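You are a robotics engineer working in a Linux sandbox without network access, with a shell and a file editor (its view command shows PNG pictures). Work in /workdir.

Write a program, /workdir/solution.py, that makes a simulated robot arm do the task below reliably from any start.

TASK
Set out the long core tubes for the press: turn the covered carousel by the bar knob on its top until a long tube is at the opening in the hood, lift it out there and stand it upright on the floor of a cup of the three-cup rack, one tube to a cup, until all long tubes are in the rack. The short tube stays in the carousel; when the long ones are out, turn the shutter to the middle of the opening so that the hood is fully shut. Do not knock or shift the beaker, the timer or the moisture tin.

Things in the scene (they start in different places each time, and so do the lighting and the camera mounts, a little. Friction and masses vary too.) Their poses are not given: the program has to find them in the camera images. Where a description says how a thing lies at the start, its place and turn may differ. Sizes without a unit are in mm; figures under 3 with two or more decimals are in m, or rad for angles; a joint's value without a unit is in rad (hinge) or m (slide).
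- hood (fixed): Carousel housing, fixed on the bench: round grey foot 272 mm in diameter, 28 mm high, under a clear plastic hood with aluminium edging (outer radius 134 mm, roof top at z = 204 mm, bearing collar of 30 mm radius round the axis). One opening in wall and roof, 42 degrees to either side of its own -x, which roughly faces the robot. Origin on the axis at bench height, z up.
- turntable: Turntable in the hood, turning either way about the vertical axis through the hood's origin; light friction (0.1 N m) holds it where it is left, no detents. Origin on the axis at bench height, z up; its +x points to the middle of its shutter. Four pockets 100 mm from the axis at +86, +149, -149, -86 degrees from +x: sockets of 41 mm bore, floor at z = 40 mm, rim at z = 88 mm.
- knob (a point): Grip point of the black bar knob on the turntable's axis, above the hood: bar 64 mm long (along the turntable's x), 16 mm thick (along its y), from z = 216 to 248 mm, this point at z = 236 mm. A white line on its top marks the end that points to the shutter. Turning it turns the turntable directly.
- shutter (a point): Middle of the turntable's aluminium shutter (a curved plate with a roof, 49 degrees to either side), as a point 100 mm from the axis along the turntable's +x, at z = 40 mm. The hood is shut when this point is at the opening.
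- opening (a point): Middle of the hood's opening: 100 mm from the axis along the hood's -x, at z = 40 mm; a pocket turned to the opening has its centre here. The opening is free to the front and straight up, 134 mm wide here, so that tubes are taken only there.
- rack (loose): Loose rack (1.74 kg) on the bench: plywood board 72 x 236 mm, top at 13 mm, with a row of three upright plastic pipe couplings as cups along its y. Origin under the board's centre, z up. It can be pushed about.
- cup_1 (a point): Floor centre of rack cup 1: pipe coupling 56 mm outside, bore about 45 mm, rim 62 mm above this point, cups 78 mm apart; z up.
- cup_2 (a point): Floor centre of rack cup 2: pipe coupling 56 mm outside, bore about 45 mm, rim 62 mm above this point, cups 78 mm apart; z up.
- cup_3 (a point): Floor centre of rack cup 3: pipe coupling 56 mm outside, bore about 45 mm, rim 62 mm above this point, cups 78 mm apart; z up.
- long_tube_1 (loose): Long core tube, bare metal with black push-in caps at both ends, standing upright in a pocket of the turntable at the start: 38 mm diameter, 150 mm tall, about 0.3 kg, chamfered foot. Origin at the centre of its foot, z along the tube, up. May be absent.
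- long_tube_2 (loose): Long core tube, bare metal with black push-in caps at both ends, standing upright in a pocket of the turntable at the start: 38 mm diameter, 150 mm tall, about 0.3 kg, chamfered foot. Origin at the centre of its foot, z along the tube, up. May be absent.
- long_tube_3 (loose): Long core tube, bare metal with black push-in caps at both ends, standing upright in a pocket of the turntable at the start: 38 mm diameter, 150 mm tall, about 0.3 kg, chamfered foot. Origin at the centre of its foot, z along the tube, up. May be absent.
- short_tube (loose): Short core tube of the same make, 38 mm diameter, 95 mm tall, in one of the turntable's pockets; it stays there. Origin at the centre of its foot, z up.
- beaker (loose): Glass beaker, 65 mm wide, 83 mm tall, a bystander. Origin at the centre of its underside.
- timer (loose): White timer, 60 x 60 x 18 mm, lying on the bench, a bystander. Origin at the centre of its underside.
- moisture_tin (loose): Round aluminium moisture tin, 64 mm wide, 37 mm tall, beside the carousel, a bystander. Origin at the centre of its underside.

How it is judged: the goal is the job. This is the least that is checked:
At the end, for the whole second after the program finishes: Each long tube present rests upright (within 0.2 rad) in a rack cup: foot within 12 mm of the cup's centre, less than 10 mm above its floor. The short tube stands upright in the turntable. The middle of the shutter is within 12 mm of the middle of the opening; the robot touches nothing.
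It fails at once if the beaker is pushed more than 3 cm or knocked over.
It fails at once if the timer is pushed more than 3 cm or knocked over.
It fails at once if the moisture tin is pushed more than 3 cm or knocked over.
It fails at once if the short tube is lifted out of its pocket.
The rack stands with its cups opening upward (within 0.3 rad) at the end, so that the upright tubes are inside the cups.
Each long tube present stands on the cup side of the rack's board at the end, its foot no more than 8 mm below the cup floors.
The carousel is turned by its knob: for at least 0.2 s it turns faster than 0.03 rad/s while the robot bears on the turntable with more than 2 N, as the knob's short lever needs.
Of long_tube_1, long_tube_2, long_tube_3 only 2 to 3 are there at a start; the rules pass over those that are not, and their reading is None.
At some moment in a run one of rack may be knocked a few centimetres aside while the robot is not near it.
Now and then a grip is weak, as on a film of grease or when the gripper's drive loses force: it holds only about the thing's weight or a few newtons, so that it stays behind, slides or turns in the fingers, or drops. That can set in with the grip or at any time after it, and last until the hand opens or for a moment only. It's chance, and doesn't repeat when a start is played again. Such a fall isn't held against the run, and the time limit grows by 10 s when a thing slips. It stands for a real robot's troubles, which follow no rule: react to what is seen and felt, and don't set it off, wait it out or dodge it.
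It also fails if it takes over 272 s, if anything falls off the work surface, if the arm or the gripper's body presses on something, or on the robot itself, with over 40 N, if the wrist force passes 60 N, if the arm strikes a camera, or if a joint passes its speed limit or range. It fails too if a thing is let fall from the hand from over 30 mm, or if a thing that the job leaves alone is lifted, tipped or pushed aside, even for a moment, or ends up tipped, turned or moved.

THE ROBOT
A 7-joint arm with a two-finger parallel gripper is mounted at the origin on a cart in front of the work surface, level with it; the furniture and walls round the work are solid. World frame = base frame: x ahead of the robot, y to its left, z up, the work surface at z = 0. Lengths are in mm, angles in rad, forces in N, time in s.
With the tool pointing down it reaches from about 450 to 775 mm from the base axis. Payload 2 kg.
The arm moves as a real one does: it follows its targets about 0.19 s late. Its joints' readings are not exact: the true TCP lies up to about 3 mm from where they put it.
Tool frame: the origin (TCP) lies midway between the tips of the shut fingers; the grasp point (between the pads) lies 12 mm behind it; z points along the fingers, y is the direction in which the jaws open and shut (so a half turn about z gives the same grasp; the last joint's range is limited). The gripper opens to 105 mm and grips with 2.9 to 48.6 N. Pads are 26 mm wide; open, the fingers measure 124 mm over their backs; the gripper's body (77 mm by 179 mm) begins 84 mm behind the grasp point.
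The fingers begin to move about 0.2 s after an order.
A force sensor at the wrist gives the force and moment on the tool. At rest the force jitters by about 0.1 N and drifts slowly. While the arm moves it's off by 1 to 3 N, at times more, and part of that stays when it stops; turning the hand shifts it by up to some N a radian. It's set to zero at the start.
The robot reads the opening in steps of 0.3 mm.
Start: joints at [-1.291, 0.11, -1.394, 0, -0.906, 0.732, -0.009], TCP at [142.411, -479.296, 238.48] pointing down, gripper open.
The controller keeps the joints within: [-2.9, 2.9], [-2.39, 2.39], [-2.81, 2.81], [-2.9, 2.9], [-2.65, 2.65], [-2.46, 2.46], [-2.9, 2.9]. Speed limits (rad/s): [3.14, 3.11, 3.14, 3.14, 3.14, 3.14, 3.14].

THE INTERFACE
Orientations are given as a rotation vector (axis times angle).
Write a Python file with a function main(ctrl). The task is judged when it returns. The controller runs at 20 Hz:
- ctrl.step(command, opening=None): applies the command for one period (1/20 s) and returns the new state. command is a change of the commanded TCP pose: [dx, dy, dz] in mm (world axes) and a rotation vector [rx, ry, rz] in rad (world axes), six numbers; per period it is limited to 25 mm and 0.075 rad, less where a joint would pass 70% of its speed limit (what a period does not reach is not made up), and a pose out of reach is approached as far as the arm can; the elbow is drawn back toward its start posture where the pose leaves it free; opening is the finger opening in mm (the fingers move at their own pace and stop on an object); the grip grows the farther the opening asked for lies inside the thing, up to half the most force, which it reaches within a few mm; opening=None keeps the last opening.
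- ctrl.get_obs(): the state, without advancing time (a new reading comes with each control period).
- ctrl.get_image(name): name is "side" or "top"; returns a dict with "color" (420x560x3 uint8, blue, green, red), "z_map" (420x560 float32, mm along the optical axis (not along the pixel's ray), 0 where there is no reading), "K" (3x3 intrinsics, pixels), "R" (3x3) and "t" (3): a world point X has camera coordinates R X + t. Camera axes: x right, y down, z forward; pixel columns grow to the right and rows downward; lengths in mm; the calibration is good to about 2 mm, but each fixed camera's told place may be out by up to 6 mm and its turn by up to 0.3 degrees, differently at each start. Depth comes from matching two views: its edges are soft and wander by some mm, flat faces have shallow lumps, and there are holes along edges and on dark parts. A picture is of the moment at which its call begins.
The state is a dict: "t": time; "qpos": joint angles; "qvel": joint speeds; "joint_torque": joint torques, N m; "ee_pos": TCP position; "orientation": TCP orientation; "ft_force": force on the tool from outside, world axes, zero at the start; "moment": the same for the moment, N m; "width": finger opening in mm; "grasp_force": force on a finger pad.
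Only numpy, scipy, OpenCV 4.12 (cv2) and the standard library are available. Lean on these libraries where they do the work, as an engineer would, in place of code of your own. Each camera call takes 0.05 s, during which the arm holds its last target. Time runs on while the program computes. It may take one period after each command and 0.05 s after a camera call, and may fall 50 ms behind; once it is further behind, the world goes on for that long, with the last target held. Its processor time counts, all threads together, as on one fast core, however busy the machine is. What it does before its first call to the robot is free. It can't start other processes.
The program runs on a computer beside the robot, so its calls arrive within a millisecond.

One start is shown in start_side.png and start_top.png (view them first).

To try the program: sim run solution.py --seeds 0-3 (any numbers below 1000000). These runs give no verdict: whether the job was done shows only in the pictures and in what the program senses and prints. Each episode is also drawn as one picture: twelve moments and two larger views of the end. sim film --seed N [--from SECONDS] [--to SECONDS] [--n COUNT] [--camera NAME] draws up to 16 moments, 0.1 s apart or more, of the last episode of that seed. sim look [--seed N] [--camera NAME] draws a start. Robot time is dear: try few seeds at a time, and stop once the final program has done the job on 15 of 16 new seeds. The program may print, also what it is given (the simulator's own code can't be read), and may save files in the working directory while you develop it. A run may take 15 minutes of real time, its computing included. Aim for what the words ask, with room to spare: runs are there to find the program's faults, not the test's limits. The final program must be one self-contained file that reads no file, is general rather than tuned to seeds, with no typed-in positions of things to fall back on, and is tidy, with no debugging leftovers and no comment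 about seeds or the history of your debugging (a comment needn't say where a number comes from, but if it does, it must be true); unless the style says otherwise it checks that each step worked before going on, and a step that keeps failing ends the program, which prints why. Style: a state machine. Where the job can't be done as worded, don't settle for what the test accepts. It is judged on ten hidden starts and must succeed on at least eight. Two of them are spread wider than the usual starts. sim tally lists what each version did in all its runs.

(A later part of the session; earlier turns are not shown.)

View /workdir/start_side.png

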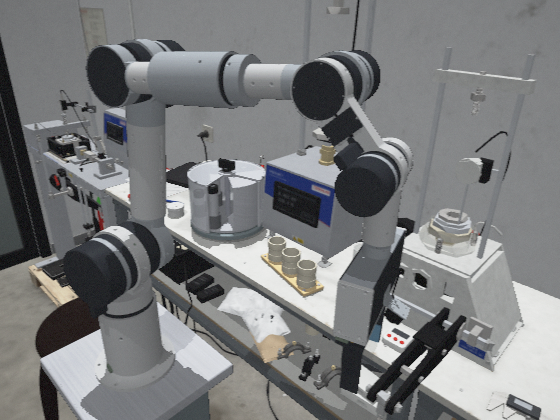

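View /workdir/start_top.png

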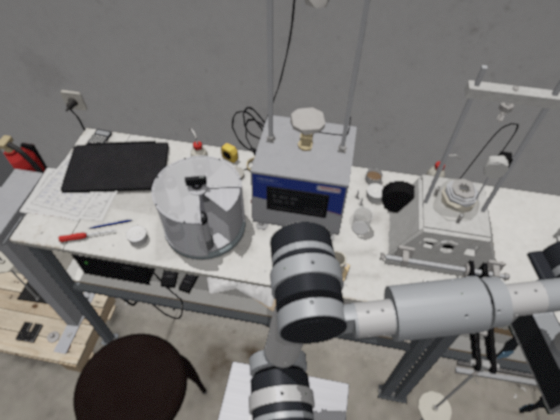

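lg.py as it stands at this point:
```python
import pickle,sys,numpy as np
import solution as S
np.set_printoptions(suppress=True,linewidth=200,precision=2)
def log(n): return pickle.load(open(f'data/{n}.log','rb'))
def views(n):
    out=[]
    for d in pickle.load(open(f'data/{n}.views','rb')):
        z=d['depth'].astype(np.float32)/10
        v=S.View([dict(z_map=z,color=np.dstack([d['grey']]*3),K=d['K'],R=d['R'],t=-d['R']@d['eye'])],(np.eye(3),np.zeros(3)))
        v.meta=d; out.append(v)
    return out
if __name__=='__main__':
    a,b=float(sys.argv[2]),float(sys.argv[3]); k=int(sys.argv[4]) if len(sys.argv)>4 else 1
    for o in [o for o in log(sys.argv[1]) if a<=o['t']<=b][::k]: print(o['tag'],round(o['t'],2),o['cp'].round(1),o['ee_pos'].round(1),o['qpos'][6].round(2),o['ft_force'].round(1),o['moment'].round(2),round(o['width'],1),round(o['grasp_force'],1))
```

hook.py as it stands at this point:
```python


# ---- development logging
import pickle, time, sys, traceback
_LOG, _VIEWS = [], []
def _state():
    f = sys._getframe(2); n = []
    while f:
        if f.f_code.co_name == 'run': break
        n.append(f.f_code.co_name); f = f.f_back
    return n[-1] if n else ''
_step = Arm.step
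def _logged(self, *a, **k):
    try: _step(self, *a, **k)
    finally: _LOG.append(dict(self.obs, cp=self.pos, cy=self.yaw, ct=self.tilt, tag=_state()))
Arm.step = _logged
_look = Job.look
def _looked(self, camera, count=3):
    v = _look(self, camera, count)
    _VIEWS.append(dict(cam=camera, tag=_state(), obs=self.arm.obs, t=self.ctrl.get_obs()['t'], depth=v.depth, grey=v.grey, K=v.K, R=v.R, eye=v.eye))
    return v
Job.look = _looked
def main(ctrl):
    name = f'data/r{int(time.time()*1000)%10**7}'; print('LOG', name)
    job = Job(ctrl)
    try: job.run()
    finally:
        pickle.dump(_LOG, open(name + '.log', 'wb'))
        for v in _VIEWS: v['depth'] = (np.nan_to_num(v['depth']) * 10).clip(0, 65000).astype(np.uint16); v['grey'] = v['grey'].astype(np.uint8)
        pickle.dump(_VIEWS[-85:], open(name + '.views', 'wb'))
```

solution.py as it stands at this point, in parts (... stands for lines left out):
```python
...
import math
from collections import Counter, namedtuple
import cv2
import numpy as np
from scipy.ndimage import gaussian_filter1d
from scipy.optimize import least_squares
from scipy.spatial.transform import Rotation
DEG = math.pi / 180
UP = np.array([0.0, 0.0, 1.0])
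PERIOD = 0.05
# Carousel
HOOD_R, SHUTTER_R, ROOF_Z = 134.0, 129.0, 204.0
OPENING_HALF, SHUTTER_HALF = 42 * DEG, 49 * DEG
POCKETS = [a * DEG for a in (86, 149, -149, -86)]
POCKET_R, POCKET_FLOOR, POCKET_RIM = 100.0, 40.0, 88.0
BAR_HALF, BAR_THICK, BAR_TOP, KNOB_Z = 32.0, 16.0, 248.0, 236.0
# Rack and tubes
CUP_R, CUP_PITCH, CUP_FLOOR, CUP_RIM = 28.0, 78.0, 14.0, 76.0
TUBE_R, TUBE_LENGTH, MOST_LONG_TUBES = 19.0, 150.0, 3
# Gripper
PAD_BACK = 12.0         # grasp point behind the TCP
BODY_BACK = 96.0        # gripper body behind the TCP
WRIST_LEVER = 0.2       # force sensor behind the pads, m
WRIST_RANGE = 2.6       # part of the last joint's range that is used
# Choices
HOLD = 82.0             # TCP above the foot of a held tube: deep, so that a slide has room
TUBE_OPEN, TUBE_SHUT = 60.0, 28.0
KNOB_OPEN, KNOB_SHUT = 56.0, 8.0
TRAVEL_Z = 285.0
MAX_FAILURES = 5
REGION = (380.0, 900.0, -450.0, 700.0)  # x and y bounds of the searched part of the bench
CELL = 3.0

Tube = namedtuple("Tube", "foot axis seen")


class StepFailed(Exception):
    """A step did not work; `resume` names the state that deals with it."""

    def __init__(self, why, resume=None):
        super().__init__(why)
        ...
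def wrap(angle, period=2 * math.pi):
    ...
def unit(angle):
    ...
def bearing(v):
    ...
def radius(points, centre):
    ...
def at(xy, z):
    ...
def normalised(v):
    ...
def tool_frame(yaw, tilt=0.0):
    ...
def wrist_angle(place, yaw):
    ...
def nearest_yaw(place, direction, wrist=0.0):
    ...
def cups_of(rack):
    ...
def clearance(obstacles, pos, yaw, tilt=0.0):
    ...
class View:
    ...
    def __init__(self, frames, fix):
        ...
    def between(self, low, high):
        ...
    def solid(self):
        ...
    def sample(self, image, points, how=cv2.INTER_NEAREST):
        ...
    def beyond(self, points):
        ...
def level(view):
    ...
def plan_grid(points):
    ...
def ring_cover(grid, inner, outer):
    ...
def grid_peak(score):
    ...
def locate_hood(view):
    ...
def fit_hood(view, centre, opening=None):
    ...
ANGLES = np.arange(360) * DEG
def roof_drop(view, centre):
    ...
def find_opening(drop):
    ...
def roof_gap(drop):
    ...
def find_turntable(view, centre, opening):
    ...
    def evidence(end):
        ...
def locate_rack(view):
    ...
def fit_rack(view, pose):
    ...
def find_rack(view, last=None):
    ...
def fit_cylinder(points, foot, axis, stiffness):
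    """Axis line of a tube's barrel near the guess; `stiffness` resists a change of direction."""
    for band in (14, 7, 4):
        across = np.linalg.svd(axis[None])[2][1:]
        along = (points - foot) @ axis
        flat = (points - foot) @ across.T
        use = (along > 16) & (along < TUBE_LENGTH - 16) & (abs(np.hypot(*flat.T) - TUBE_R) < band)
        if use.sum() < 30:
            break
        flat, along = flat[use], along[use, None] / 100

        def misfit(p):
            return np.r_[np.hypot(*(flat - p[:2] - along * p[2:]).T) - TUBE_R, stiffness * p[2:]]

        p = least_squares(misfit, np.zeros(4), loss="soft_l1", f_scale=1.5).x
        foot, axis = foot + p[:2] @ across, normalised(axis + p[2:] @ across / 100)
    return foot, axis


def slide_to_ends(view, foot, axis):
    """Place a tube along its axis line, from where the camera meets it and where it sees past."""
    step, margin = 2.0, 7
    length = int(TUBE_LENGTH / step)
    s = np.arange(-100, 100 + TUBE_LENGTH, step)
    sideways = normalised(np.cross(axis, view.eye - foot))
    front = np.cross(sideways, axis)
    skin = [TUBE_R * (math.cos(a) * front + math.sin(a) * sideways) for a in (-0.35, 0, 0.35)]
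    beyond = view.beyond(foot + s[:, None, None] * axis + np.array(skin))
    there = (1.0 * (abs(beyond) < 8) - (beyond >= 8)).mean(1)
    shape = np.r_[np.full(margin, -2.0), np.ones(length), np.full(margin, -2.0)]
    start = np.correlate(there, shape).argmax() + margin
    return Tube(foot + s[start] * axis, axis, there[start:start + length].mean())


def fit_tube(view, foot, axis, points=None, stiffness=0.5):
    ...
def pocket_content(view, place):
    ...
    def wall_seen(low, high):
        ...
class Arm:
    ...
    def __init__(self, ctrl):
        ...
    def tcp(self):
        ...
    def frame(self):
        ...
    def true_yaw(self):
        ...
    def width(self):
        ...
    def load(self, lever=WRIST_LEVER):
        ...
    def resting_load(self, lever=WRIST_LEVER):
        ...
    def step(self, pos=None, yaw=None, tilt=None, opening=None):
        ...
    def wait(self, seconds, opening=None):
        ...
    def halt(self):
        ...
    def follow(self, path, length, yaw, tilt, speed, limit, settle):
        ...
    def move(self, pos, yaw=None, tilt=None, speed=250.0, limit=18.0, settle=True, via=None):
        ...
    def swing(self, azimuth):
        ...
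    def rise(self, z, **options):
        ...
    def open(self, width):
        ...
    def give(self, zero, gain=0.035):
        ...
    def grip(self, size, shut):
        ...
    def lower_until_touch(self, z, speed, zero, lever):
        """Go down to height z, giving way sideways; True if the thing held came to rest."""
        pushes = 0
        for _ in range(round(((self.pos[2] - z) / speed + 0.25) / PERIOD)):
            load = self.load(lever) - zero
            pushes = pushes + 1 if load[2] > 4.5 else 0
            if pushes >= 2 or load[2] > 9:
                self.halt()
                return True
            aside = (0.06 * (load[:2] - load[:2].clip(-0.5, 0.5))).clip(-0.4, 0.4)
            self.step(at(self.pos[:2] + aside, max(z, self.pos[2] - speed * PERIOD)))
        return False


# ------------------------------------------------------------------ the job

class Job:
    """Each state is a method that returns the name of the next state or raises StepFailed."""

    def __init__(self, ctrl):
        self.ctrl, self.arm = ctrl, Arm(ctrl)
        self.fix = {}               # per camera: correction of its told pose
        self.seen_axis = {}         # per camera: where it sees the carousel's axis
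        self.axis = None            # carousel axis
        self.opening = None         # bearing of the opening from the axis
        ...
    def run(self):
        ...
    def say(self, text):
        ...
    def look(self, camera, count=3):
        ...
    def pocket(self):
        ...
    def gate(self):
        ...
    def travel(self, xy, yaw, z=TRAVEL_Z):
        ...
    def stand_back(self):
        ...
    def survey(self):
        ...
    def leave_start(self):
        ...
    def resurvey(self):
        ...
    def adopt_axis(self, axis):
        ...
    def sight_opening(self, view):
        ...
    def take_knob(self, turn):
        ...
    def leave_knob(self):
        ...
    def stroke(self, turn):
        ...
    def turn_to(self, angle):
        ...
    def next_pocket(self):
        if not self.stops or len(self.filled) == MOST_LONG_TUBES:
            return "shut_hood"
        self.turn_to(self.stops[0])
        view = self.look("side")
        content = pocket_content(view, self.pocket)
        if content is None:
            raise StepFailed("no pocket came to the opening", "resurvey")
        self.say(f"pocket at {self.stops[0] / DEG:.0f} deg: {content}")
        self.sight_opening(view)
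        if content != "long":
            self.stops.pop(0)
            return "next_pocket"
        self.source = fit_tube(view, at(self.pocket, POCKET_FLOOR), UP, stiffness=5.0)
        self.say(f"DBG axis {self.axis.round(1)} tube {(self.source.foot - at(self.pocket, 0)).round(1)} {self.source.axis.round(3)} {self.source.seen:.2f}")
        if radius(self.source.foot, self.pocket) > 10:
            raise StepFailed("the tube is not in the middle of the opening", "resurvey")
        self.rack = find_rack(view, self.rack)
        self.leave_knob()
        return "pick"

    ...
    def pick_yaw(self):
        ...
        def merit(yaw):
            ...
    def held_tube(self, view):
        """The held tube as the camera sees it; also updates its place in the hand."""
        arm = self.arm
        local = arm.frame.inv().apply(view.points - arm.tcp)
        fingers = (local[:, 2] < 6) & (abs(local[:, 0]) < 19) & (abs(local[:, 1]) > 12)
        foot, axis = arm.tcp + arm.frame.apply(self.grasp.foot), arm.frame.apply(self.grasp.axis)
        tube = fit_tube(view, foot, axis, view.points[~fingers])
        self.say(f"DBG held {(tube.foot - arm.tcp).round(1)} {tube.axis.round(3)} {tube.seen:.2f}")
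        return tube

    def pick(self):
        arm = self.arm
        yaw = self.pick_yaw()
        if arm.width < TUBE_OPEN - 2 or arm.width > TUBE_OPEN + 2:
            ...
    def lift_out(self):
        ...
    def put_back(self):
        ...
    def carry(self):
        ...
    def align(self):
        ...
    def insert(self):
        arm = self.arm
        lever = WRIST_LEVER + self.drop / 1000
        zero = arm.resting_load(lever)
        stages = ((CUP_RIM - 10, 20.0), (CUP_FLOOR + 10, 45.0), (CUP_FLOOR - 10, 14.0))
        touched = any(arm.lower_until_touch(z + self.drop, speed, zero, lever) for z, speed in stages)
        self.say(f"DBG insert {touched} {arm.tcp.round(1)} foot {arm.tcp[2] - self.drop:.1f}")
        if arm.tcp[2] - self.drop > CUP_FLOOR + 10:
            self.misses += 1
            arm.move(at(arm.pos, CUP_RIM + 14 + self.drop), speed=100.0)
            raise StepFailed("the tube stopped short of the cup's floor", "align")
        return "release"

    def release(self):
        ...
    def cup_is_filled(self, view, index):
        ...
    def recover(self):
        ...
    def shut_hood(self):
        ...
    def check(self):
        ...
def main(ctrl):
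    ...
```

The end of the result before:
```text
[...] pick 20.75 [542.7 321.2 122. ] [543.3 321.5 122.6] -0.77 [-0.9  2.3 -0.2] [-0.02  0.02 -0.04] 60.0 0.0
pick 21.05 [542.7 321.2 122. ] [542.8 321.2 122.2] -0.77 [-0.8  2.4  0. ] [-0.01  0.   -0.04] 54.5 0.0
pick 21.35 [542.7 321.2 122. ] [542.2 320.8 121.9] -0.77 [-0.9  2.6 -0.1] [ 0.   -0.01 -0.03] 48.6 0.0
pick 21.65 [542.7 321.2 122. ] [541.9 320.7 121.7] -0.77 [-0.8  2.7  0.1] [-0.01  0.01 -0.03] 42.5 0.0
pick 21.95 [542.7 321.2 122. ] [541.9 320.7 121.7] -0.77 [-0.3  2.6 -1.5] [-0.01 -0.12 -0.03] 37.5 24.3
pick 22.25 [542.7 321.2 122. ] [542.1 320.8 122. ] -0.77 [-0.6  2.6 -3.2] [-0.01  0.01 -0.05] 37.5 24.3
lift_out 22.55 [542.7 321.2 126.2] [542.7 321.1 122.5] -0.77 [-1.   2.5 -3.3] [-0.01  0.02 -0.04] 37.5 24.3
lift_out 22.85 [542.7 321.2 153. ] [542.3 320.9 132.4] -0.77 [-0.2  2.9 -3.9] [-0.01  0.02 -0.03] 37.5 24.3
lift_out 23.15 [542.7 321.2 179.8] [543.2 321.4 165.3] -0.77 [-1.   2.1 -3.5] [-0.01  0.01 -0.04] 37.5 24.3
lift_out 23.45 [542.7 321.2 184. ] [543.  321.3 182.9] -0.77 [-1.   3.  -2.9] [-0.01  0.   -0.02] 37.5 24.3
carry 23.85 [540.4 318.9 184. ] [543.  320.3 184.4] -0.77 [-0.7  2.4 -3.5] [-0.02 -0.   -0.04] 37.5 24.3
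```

```bash
cd /workdir; cat > t7.py <<'E'
from lg import *
from solution import *
import cv2
V=views(sys.argv[1]); ims=[]
for v in V:
    if v.meta['tag'] in('align','lift_out'):
        o=v.meta['obs']; tcp=o['ee_pos']; F=Rotation.from_rotvec(o['orientation'])
        L=F.inv().apply(v.points-tcp); fing=(L[:,2]<6)&(abs(L[:,0])<19)&(abs(L[:,1])>12)
        P=v.points[~fing&(radius(v.points,tcp)<35)]; foot=tcp-[0,0,82]
        r=[]
        for lo,hi in((0,16),(16,45),(45,76),(76,105),(105,134),(134,150),(16,134)):
            q=P[(P[:,2]>foot[2]+lo)&(P[:,2]<foot[2]+hi)]; c=tcp[:2]
            for band in(10,5,4):
                u=abs(radius(q,c)-19)<band
                if u.sum()>5:c=least_squares(lambda c:radius(q[u],c)-19,c,loss='soft_l1',f_scale=1.5).x
            r.append(f'{(c-tcp[:2]).round(1)}{u.sum()}')
        print(v.meta['tag'],round(v.meta['t']),*r)
        g=np.mgrid[100:-130:-.7,-60:60:.7]; side=normalised(np.cross(UP,v.eye-tcp)); X=tcp+g[0][...,None]*UP+g[1][...,None]*side
        b=v.beyond(X); I=cv2.applyColorMap((np.clip((np.nan_to_num(b)+40)/80,0,1)*255).astype(np.uint8),cv2.COLORMAP_TURBO); I[np.isnan(b)]=0
        ims.append(np.vstack([np.dstack([v.sample(v.grey,X,cv2.INTER_CUBIC).clip(0,255).astype(np.uint8)]*3),I]))
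cv2.imwrite('pics/T.png',np.hstack(ims))
E
python3 t7.py r3487443
```

View /workdir/pics/T.png

```text
lift_out 24 [-1.7 -0.1]25 [-3.1  0.9]72 [-0.2 -1.2]62 [ 0.5 -3. ]52 [-1.5 -2. ]48 [-4.1 -2.1]26 [-0.5 -1.7]227
align 27 [ 0.4 -3. ]43 [-1. -1.]98 [-0.7 -1.8]110 [-1.3 -4.2]56 [-0.9 -2.8]62 [-3.2 -5. ]43 [-0.8 -1.7]326
lift_out 52 [-2.2  1.8]14 [-2.1  1.8]72 [ 0.1 -0.9]71 [-0.3 -2.5]53 [-3.4 -2.8]53 [-4.7 -2. ]27 [-0.7 -1.7]235
align 55 [-5.1 -0.2]39 [-1.6 -2.4]85 [-2.7 -2.4]99 [-1.9 -3.6]51 [-2.2 -2.3]55 [-2.3 -3.7]38 [-2.1 -2.6]290
lift_out 80 [-1.6  1.8]19 [-3.2  2.8]73 [-1.9  0.2]84 [ 0.5 -2.6]52 [-2.8 -0.7]50 [-5.2 -1.3]32 [-1.  -0.8]245
align 83 [-3.6  0.9]42 [-2.9 -0.3]100 [-3.4 -0.7]91 [-1.2 -5.1]43 [-0.1 -4.1]45 [-1.4 -4.4]33 [-1.5 -1.8]278
align 85 [-0.3 -1.6]41 [-2.7 -0.5]96 [-3.3 -1.7]98 [-1.6 -3.5]40 [-0.9 -3.5]46 [-2.  -6.1]34 [-1.8 -2. ]283
```

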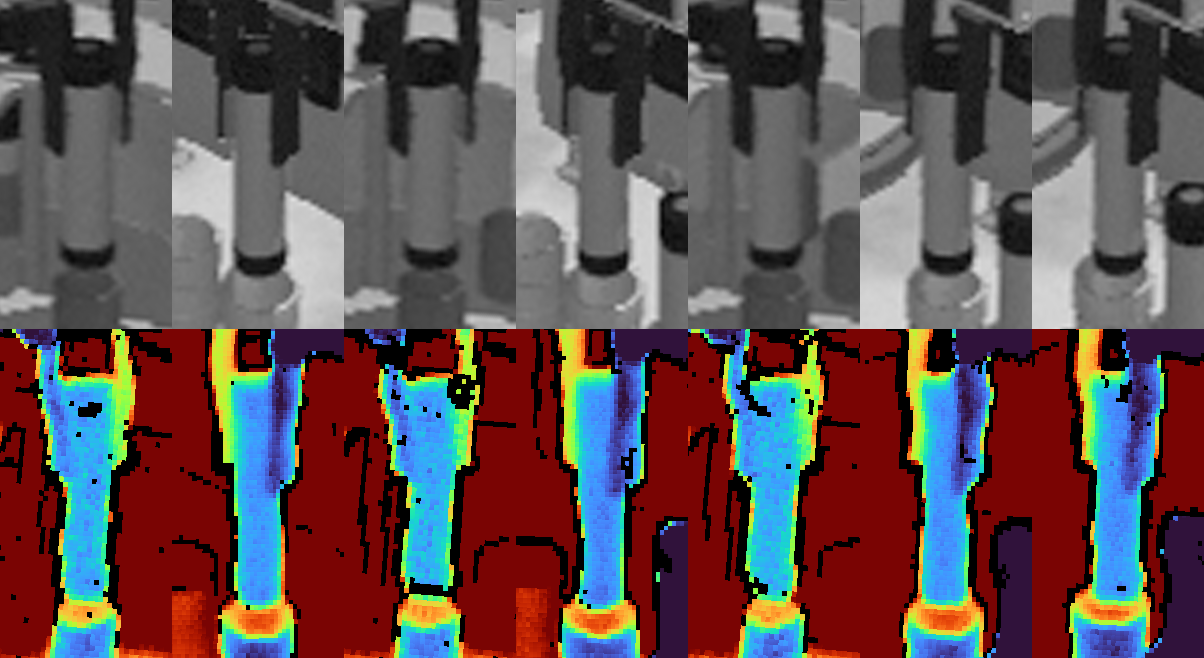

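```bash
cd /workdir; python3 - <<'E'
s=open('solution.py').read()
def rep(a,b):
    global s
    assert s.count(a)==1,a
    s=s.replace(a,b)
rep("28.0, 78.0, 14.0, 76.0","28.0, 78.0, 13.0, 75.0")
rep("CELL = 3.0\n","CELL = 3.0\nSEEN_TUBE_R = 20.5      # soft depth edges make a tube look thicker\nEND_BIAS = 4.0          # and, seen from above, higher\n")
rep("(abs(np.hypot(*flat.T) - TUBE_R) < band)","(abs(np.hypot(*flat.T) - SEEN_TUBE_R) < band)")
rep("along * p[2:]).T) - TUBE_R,","along * p[2:]).T) - SEEN_TUBE_R,")
rep("Tube(foot + s[start] * axis, axis,","Tube(foot + (s[start] - END_BIAS * axis[2]) * axis, axis,")
rep("UP, stiffness=5.0)","UP, view.between(POCKET_RIM + 6, 200), 5.0)")
rep('''        tube = fit_tube(view, foot, axis, view.points[~fingers])
        self.say(f"DBG held {(tube.foot - arm.tcp).round(1)} {tube.axis.round(3)} {tube.seen:.2f}")
        return tube
''','''        tube = fit_tube(view, foot, axis, view.points[~fingers])
        self.say(f"DBG held {(tube.foot - arm.tcp).round(1)} {tube.axis.round(3)} {tube.seen:.2f}")
        if np.linalg.norm(tube.axis - axis) < 0.08:
            tube = fit_tube(view, foot, axis, view.points[~fingers], 50.0)
            if np.linalg.norm(tube.foot - foot) < 7:
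                tube = tube._replace(foot=(tube.foot + foot) / 2)
        return tube
''')
rep('''            pushes = pushes + 1 if load[2] > 4.5 else 0
            if pushes >= 2 or load[2] > 9:
                self.halt()
                return True
            aside = (0.06 * (load[:2] - load[:2].clip(-0.5, 0.5))).clip(-0.4, 0.4)
            self.step(at(self.pos[:2] + aside, max(z, self.pos[2] - speed * PERIOD)))
        return False
''','''            pushes = pushes + 1 if load[2] > 4.5 else 0
            if pushes >= 2 or load[2] > 9:
                self.halt()
                return True
            aside = (0.06 * (load[:2] - load[:2].clip(-0.5, 0.5))).clip(-0.4, 0.4)
            self.step(at(self.pos[:2] + aside, max(z, self.pos[2] - speed * PERIOD)))
        return False

    def feel_way_in(self, zero, lever):
        """Lean on a chamfer and follow its sideways push; True once the tool sinks past it."""
        start = self.tcp
        for _ in range(50):
            load = self.load(lever) - zero
            aside = (0.15 * load[:2]).clip(-0.25, 0.25) * (radius(self.pos, start) < 6)
            self.step(self.pos + at(aside, np.clip(0.08 * (load[2] - 7), -0.5, 0.5)))
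            if self.tcp[2] < start[2] - 6:
                return True
        self.halt()
        return False
''')
rep('''        stages = ((CUP_RIM - 10, 20.0), (CUP_FLOOR + 10, 45.0), (CUP_FLOOR - 10, 14.0))
        touched = any(arm.lower_until_touch(z + self.drop, speed, zero, lever) for z, speed in stages)
''','''        on_rim = arm.lower_until_touch(CUP_RIM - 12 + self.drop, 20.0, zero, lever)
        if on_rim: self.say(f"DBG rim {arm.tcp.round(1)}")
        touched = False
        if not on_rim or arm.feel_way_in(zero, lever):
            touched = (arm.lower_until_touch(CUP_FLOOR + 10 + self.drop, 45.0, zero, lever)
                       or arm.lower_until_touch(CUP_FLOOR - 10 + self.drop, 14.0, zero, lever))
''')
open('solution.py','w').write(s)
h=open('hook.py').read().replace("{int(time.time()*1000)%10**7}","{os.urandom(2).hex()}").replace("import pickle,","import os, pickle,")
h=h.replace("    finally:\n        pickle.dump(_LOG","    finally:\n        weak=[o['t'] for o in _LOG if o['tag'] in('lift_out','carry','align','insert') and o['grasp_force']<18]\n        if weak: print('WEAK',weak[0],weak[-1])\n        pickle.dump(_LOG")
open('hook.py','w').write(h)
E
cat solution.py hook.py > dev.py; time sim run dev.py --seeds 3-8
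```

```text
seed 3: ran (92.92 s, 0.57 s of it while the program computed)
  peaks (forces smoothed over 0.04 s; joint_speed as a share of its limit): {'wrist_N': 17.66, 'joint_speed': 0.41}
  printed:
    LOG data/rc90d
    [   0.7 s] carousel at [562. 371.], opening at -113 deg, shutter 1 deg from it
    [  13.6 s] pocket at 86 deg: short
    [  25.2 s] pocket at 149 deg: empty
    [  28.0 s] pocket at 211 deg: long
    [  28.0 s] DBG axis [556.7 371.2] tube [-0.5  3.2 40. ] [-0.003 -0.004  1.   ] 0.83
    [  29.1 s] DBG yaw -10 merit 21.1 square 15.4
    [  36.8 s] DBG held [ -0.7   4.2 -84. ] [ 0.014 -0.039  0.999] 0.99
    [  40.3 s] DBG held [  0.5  -0.6 -82. ] [ 0.003 -0.007  1.   ] 0.93
    [  40.4 s] DBG align [-56.8  -2.8] rack [424.39 -35.3    1.47] tcp [ 473.4 -109.5  171.6]
    [  41.9 s] DBG held [ -0.4  -1.  -82. ] [-0.004  0.008  1.   ] 0.96
    [  41.9 s] DBG align [ 0.4 -0.2] rack [424.17 -35.21   1.48] tcp [ 417.  -112.5  171.5]
    [  45.8 s] DBG insert True [ 417.3 -112.7   95.3] foot 13.3
    [  47.6 s] DBG cup 0 [ 1.6 -2.3 15. ] [-0.024  0.022  0.999] 0.65
    [  47.8 s] a tube stands in cup 1
    [  58.1 s] pocket at 274 deg: long
    [  58.1 s] DBG axis [556.7 371.2] tube [-1.7  2.7 54. ] [-0.005 -0.001  1.   ] 0.73
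    [  59.2 s] DBG yaw -10 merit 21.1 square 15.4
    [  67.7 s] DBG held [ -3.    3.7 -82. ] [ 0.024 -0.036  0.999] 0.95
    [  70.8 s] DBG held [ -1.2   1.2 -84. ] [ 0.012 -0.031  0.999] 0.88
    [  70.8 s] DBG align [0.1 0.1] rack [424.56 -35.27   1.48] tcp [424.5 -35.  171.6]
    [  74.7 s] DBG insert True [425.2 -36.1  95.3] foot 12.3
    [  76.5 s] DBG cup 1 [ 2.2 -1.9 13. ] [-0.022  0.01   1.   ] 0.64
    [  76.7 s] a tube stands in cup 2
    [  76.7 s] DBG opening -113.0 [-113. -114. -113. -114. -111. -113.]
    [  91.5 s] DBG cup 0 [ 0.2  2.1 15. ] [-0.005 -0.02   1.   ] 0.66
    [  91.5 s] DBG cup 1 [ 4.6 -3.2 13.1] [-0.044  0.022  0.999] 0.64
    [  91.5 s] DBG final 0.9 gap 0
    [  91.5 s] done: 2 long tubes are in the rack and the hood is shut
seed 4: ran (96.54 s, 0.44 s of it while the program computed)
  peaks (forces smoothed over 0.04 s; joint_speed as a share of its limit): {'wrist_N': 10.79, 'joint_speed': 0.4}
  printed:
    LOG data/rd88f
    [   0.7 s] carousel at [583. 390.], opening at -124 deg, shutter -1 deg from it
    [  13.6 s] pocket at -86 deg: short
    [  16.4 s] pocket at -149 deg: long
    [  16.4 s] DBG axis [582.4 389. ] tube [-1.5  0.9 40. ] [0.008 0.001 1.   ] 0.90
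    [  17.5 s] DBG yaw 0 merit 22.0 square 22.0
    [  27.5 s] DBG held [ -1.6   1.7 -86. ] [ 0.021 -0.003  1.   ] 0.95
    [  31.8 s] DBG held [  1.4  -1.9 -80. ] [-0.003  0.005  1.   ] 0.99
    [  31.8 s] DBG align [-0.6  0.7] rack [ 482.21 -118.66    1.48] tcp [ 475.5 -196.3  171.7]
    [  35.7 s] DBG insert True [ 476.  -196.6   94.9] foot 13.9
    [  37.5 s] DBG cup 0 [ 6.5 -9.8 15. ] [-0.052  0.074  0.996] 0.77
    [  37.7 s] a tube stands in cup 1
    [  49.0 s] pocket at -211 deg: long
    [  49.0 s] DBG axis [582.4 389. ] tube [-2.3  1.6 40. ] [0.008 0.002 1.   ] 0.90
    [  50.0 s] DBG yaw 0 merit 22.0 square 22.0
    [  57.6 s] DBG held [ -2.2   3.  -82. ] [ 0.013 -0.02   1.   ] 0.98
    [  61.5 s] DBG held [  0.9  -0.3 -82. ] [ 0.008 -0.035  0.999] 0.96
    [  61.5 s] DBG align [-1.   0.7] rack [ 482.23 -118.97    1.49] tcp [ 482.4 -118.5  171.6]
    [  65.4 s] DBG insert True [ 483.  -119.1   94.8] foot 12.8
    [  67.2 s] DBG cup 1 [ 2.4 -0.1 17. ] [-0.004 -0.011  1.   ] 0.66
    [  67.5 s] a tube stands in cup 2
    [  78.2 s] pocket at -274 deg: empty
    [  78.2 s] DBG opening -124.0 [-122. -123. -126. -124. -126. -125.]
    [  95.1 s] DBG cup 0 [ 9.1 -7.2 15.1] [-0.06   0.046  0.997] 0.65
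    [  95.1 s] DBG cup 1 [ 1.3  0.3 17. ] [-0.001 -0.011  1.   ] 0.66
    [  95.1 s] DBG final -1.7 gap 0
    [  95.1 s] done: 2 long tubes are in the rack and the hood is shut
seed 5: ran (54.18 s, 0.33 s of it while the program computed)
  peaks (forces smoothed over 0.04 s; joint_speed as a share of its limit): {'wrist_N': 28.26, 'joint_speed': 0.4}
  printed:
    LOG data/r0a30
    [   0.7 s] carousel at [580. 409.], opening at -118 deg, shutter -12 deg from it
    [  13.3 s] pocket at -86 deg: empty
    [  16.1 s] pocket at -149 deg: short
    [  27.8 s] pocket at -211 deg: long
    [  27.8 s] DBG axis [578.3 408.3] tube [ 1.5 -0.3 42. ] [-0.002 -0.003  1.   ] 0.79
    [  28.9 s] DBG yaw 0 merit 22.0 square 22.0
    [  36.5 s] DBG held [  1.9   1.5 -80. ] [-0.019 -0.01   1.   ] 0.89
    [  39.5 s] carry: the tool met something on its way
    [  43.9 s] carry: the tool met something on its way
    [  48.3 s] carry: the tool met something on its way
    [  48.5 s] carry: the tool met something on its way
    [  52.9 s] carry: the tool met something on its way
    [  52.9 s] giving up, because 'carry' keeps failing: the tool met something on its way
seed 6: ran (91.94 s, 0.34 s of it while the program computed)
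  peaks (forces smoothed over 0.04 s; joint_speed as a share of its limit): {'wrist_N': 12.91, 'joint_speed': 0.4}
  printed:
    LOG data/rfc78
    [   0.7 s] carousel at [574. 381.], opening at -120 deg, shutter 12 deg from it
    [  13.2 s] pocket at 86 deg: long
    [  13.2 s] DBG axis [570.3 378.1] tube [ 0.5 -3.5 40. ] [0.004 0.015 1.   ] 0.87
    [  14.3 s] DBG yaw 0 merit 22.0 square 22.0
    [  23.0 s] DBG held [  3.1  -3.  -83.9] [-0.038  0.057  0.998] 0.84
    [  26.7 s] DBG held [ -2.9   1.4 -82. ] [ 0.034 -0.028  0.999] 0.96
    [  26.7 s] DBG align [-0.  -0.3] rack [466.04 -51.68   1.38] tcp [ 451.7 -127.6  171.6]
    [  30.6 s] DBG insert True [ 452.3 -127.8   95.1] foot 13.1
    [  32.4 s] DBG cup 0 [ 4.4 -0.4 15. ] [-0.049  0.017  0.999] 0.64
    [  32.6 s] a tube stands in cup 1
    [  43.1 s] pocket at 149 deg: long
    [  43.1 s] DBG axis [570.3 378.1] tube [ 0.1 -2.8 38. ] [0.007 0.016 1.   ] 0.94
    [  44.2 s] DBG yaw 0 merit 22.0 square 22.0
    [  51.8 s] DBG held [  4.9  -3.7 -83.9] [-0.057  0.064  0.996] 0.96
    [  55.0 s] DBG held [  1.   -0.5 -82. ] [ 0.003 -0.024  1.   ] 0.95
    [  55.0 s] DBG align [-0.3  1.1] rack [465.97 -51.84   1.39] tcp [465.6 -51.8 171.2]
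    [  59.0 s] DBG insert True [467.  -52.1  95.1] foot 13.1
    [  60.8 s] DBG cup 1 [ 2.  3. 13.] [-0.009 -0.049  0.999] 0.62
    [  61.0 s] a tube stands in cup 2
    [  70.9 s] pocket at 211 deg: short
    [  73.7 s] pocket at 274 deg: empty
    [  73.7 s] DBG opening -119.5 [-120. -119. -117. -118. -117. -117.]
    [  90.5 s] DBG cup 0 [ 2. -1. 15.] [-0.02   0.015  1.   ] 0.67
    [  90.5 s] DBG cup 1 [ 0.7 -0.7 15. ] [ 0.009 -0.024  1.   ] 0.60
    [  90.5 s] DBG final -6.1 gap 0
    [  90.5 s] done: 2 long tubes are in the rack and the hood is shut
seed 7: ran (91.89 s, 0.34 s of it while the program computed)
  peaks (forces smoothed over 0.04 s; joint_speed as a share of its limit): {'wrist_N': 14.62, 'joint_speed': 0.44}
  printed:
    LOG data/r01e1
    [   0.9 s] carousel at [575. 420.], opening at -122 deg, shutter 60 deg from it
    [  12.3 s] pocket at 86 deg: short
    [  15.1 s] pocket at 149 deg: long
    [  15.1 s] DBG axis [572.9 414.2] tube [-0.3 -3.7 40. ] [0.005 0.037 0.999] 0.83
    [  16.1 s] DBG yaw 0 merit 22.0 square 22.0
    [  23.7 s] DBG held [  2.    1.4 -84. ] [-0.033 -0.015  0.999] 0.92
    [  27.7 s] DBG held [ -0.8  -1.3 -84. ] [ 0.016 -0.027  1.   ] 0.94
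    [  27.7 s] DBG align [-0.2  1.2] rack [402.13 -52.26   1.68] tcp [ 410.5 -129.3  171.5]
    [  31.6 s] DBG insert True [ 410.7 -127.9   94.8] foot 11.9
    [  33.5 s] DBG cup 0 [-3.6  3.  13.1] [ 0.023 -0.029  0.999] 0.73
    [  33.6 s] a tube stands in cup 1
    [  44.5 s] pocket at 211 deg: long
    [  44.5 s] DBG axis [572.8 414.1] tube [-1.5 -4.4 40. ] [0.005 0.044 0.999] 0.94
    [  45.6 s] DBG yaw 0 merit 22.0 square 22.0
    [  53.2 s] DBG held [  2.6   1.2 -84. ] [-0.053 -0.015  0.998] 0.92
    [  56.7 s] DBG held [  2.   -2.2 -86. ] [-0.008 -0.008  1.   ] 0.91
    [  56.7 s] DBG align [-0.6  1.4] rack [402.41 -52.1    1.68] tcp [402.4 -52.3 171.6]
    [  61.3 s] DBG insert True [402.4 -51.5  94.8] foot 10.8
    [  63.2 s] DBG cup 1 [-1.3 -2.7 13. ] [0.017 0.008 1.   ] 0.73
    [  63.3 s] a tube stands in cup 2
    [  73.6 s] pocket at 274 deg: empty
    [  73.6 s] DBG opening -122.0 [-123. -121. -122. -121. -120. -119.]
    [  90.5 s] DBG cup 0 [-3.9  2.2 13. ] [ 0.031 -0.02   0.999] 0.72
    [  90.5 s] DBG cup 1 [-1.1 -2.2 13. ] [0.017 0.009 1.   ] 0.74
    [  90.5 s] DBG final -2.4 gap 0
    [  90.5 s] done: 2 long tubes are in the rack and the hood is shut
seed 8: ran (108.97 s, 0.33 s of it while the program computed)
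  peaks (forces smoothed over 0.04 s; joint_speed as a share of its limit): {'wrist_N': 13.04, 'joint_speed': 0.41}
  printed:
    LOG data/r140f
    [   0.7 s] carousel at [567. 417.], opening at -110 deg, shutter 16 deg from it
    [  13.2 s] pocket at 86 deg: long
    [  13.2 s] DBG axis [564. 420.] tube [ 2.3  0.4 42. ] [-0.003 -0.009  1.   ] 0.90
    [  14.3 s] DBG yaw 0 merit 22.0 square 22.0
    [  22.9 s] DBG held [  2.    1.9 -82. ] [-0.021 -0.01   1.   ] 0.99
    [  26.7 s] DBG held [  1.1  -1.  -80. ] [-0.003 -0.029  1.   ] 1.00
    [  26.8 s] align: the rack is not seen
    [  27.0 s] DBG held [  1.4  -1.1 -82. ] [-0.002 -0.032  0.999] 0.98
    [  27.1 s] DBG align [26.7 45. ] rack [508.26   3.28   1.5 ] tcp [ 475.5 -117.9  171.6]
    [  28.5 s] DBG held [  2.   -0.5 -82. ] [-0.009 -0.027  1.   ] 0.94
    [  28.5 s] DBG align [-0.7  0.6] rack [507.71   3.57   1.5 ] tcp [502.1 -73.8 171.7]
    [  32.4 s] DBG insert True [503.  -72.8  94.8] foot 12.8
    [  34.3 s] DBG cup 0 [ 3.7  0.4 13. ] [-0.024 -0.002  1.   ] 0.62
    [  34.4 s] a tube stands in cup 1
    [  44.8 s] pocket at 149 deg: short
    [  47.5 s] pocket at 211 deg: long
    [  47.5 s] DBG axis [563.9 419.9] tube [ 0.9  1.1 40. ] [ 0.002 -0.003  1.   ] 0.88
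    [  48.6 s] DBG yaw 0 merit 22.0 square 22.0
    [  56.2 s] DBG held [ -2.4   3.  -82. ] [ 0.025 -0.023  0.999] 0.97
    [  59.2 s] DBG held [  1.7   0.2 -80. ] [ 0.018 -0.058  0.998] 0.84
    [  59.2 s] DBG align [-0.3  1.3] rack [508.08   3.46   1.5 ] tcp [506.8   4.1 171. ]
    [  63.2 s] DBG insert True [508.6   5.1  94.7] foot 13.7
    [  65.0 s] DBG cup 1 [ 6.4  2.  17. ] [-0.039 -0.018  0.999] 0.65
    [  65.2 s] a tube stands in cup 2
    [  74.8 s] pocket at 274 deg: long
    [  74.8 s] DBG axis [563.9 419.9] tube [ 0.1  2.9 40. ] [-0.001 -0.03   1.   ] 0.89
    [  75.9 s] DBG yaw 0 merit 22.0 square 22.0
    [  84.5 s] DBG held [ -0.7   2.4 -82. ] [ 0.02  -0.032  0.999] 0.99
    [  87.4 s] DBG held [  1.    2.1 -82. ] [ 0.011 -0.046  0.999] 0.88
    [  87.4 s] DBG align [0.  0.7] rack [508.3    3.43   1.5 ] tcp [512.9  80.8 172.6]
    [  91.4 s] DBG insert True [514.1  82.1  94.7] foot 11.7
    [  93.2 s] DBG cup 2 [-2.2  0.7 13. ] [ 0.034 -0.     0.999] 0.68
    [  93.4 s] a tube stands in cup 3
    [  93.4 s] DBG opening -110.5 [-109. -111. -107. -107. -109. -106. -109.]
    [ 107.6 s] DBG cup 0 [ 3.9 -2.  13. ] [-0.02   0.009  1.   ] 0.63
    [ 107.6 s] DBG cup 1 [ 7.3  2.8 17. ] [-0.047 -0.023  0.999] 0.65
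    [ 107.6 s] DBG cup 2 [-3.3  0.9 13.1] [ 0.048 -0.     0.999] 0.72
    [ 107.6 s] DBG final -1.0 gap 0
    [ 107.6 s] done: 3 long tubes are in the rack and the hood is shut
seed 3 drawn, picture: /workdir/pics/film_22_3.png
seed 4 drawn, picture: /workdir/pics/film_22_4.png
seed 5 drawn, picture: /workdir/pics/film_22_5.png
seed 6 drawn, picture: /workdir/pics/film_22_6.png
seed 7 drawn, picture: /workdir/pics/film_22_7.png
seed 8 drawn, picture: /workdir/pics/film_22_8.png
6 run

real	8m39.266s
user	0m0.111s
sys	0m0.031s
```

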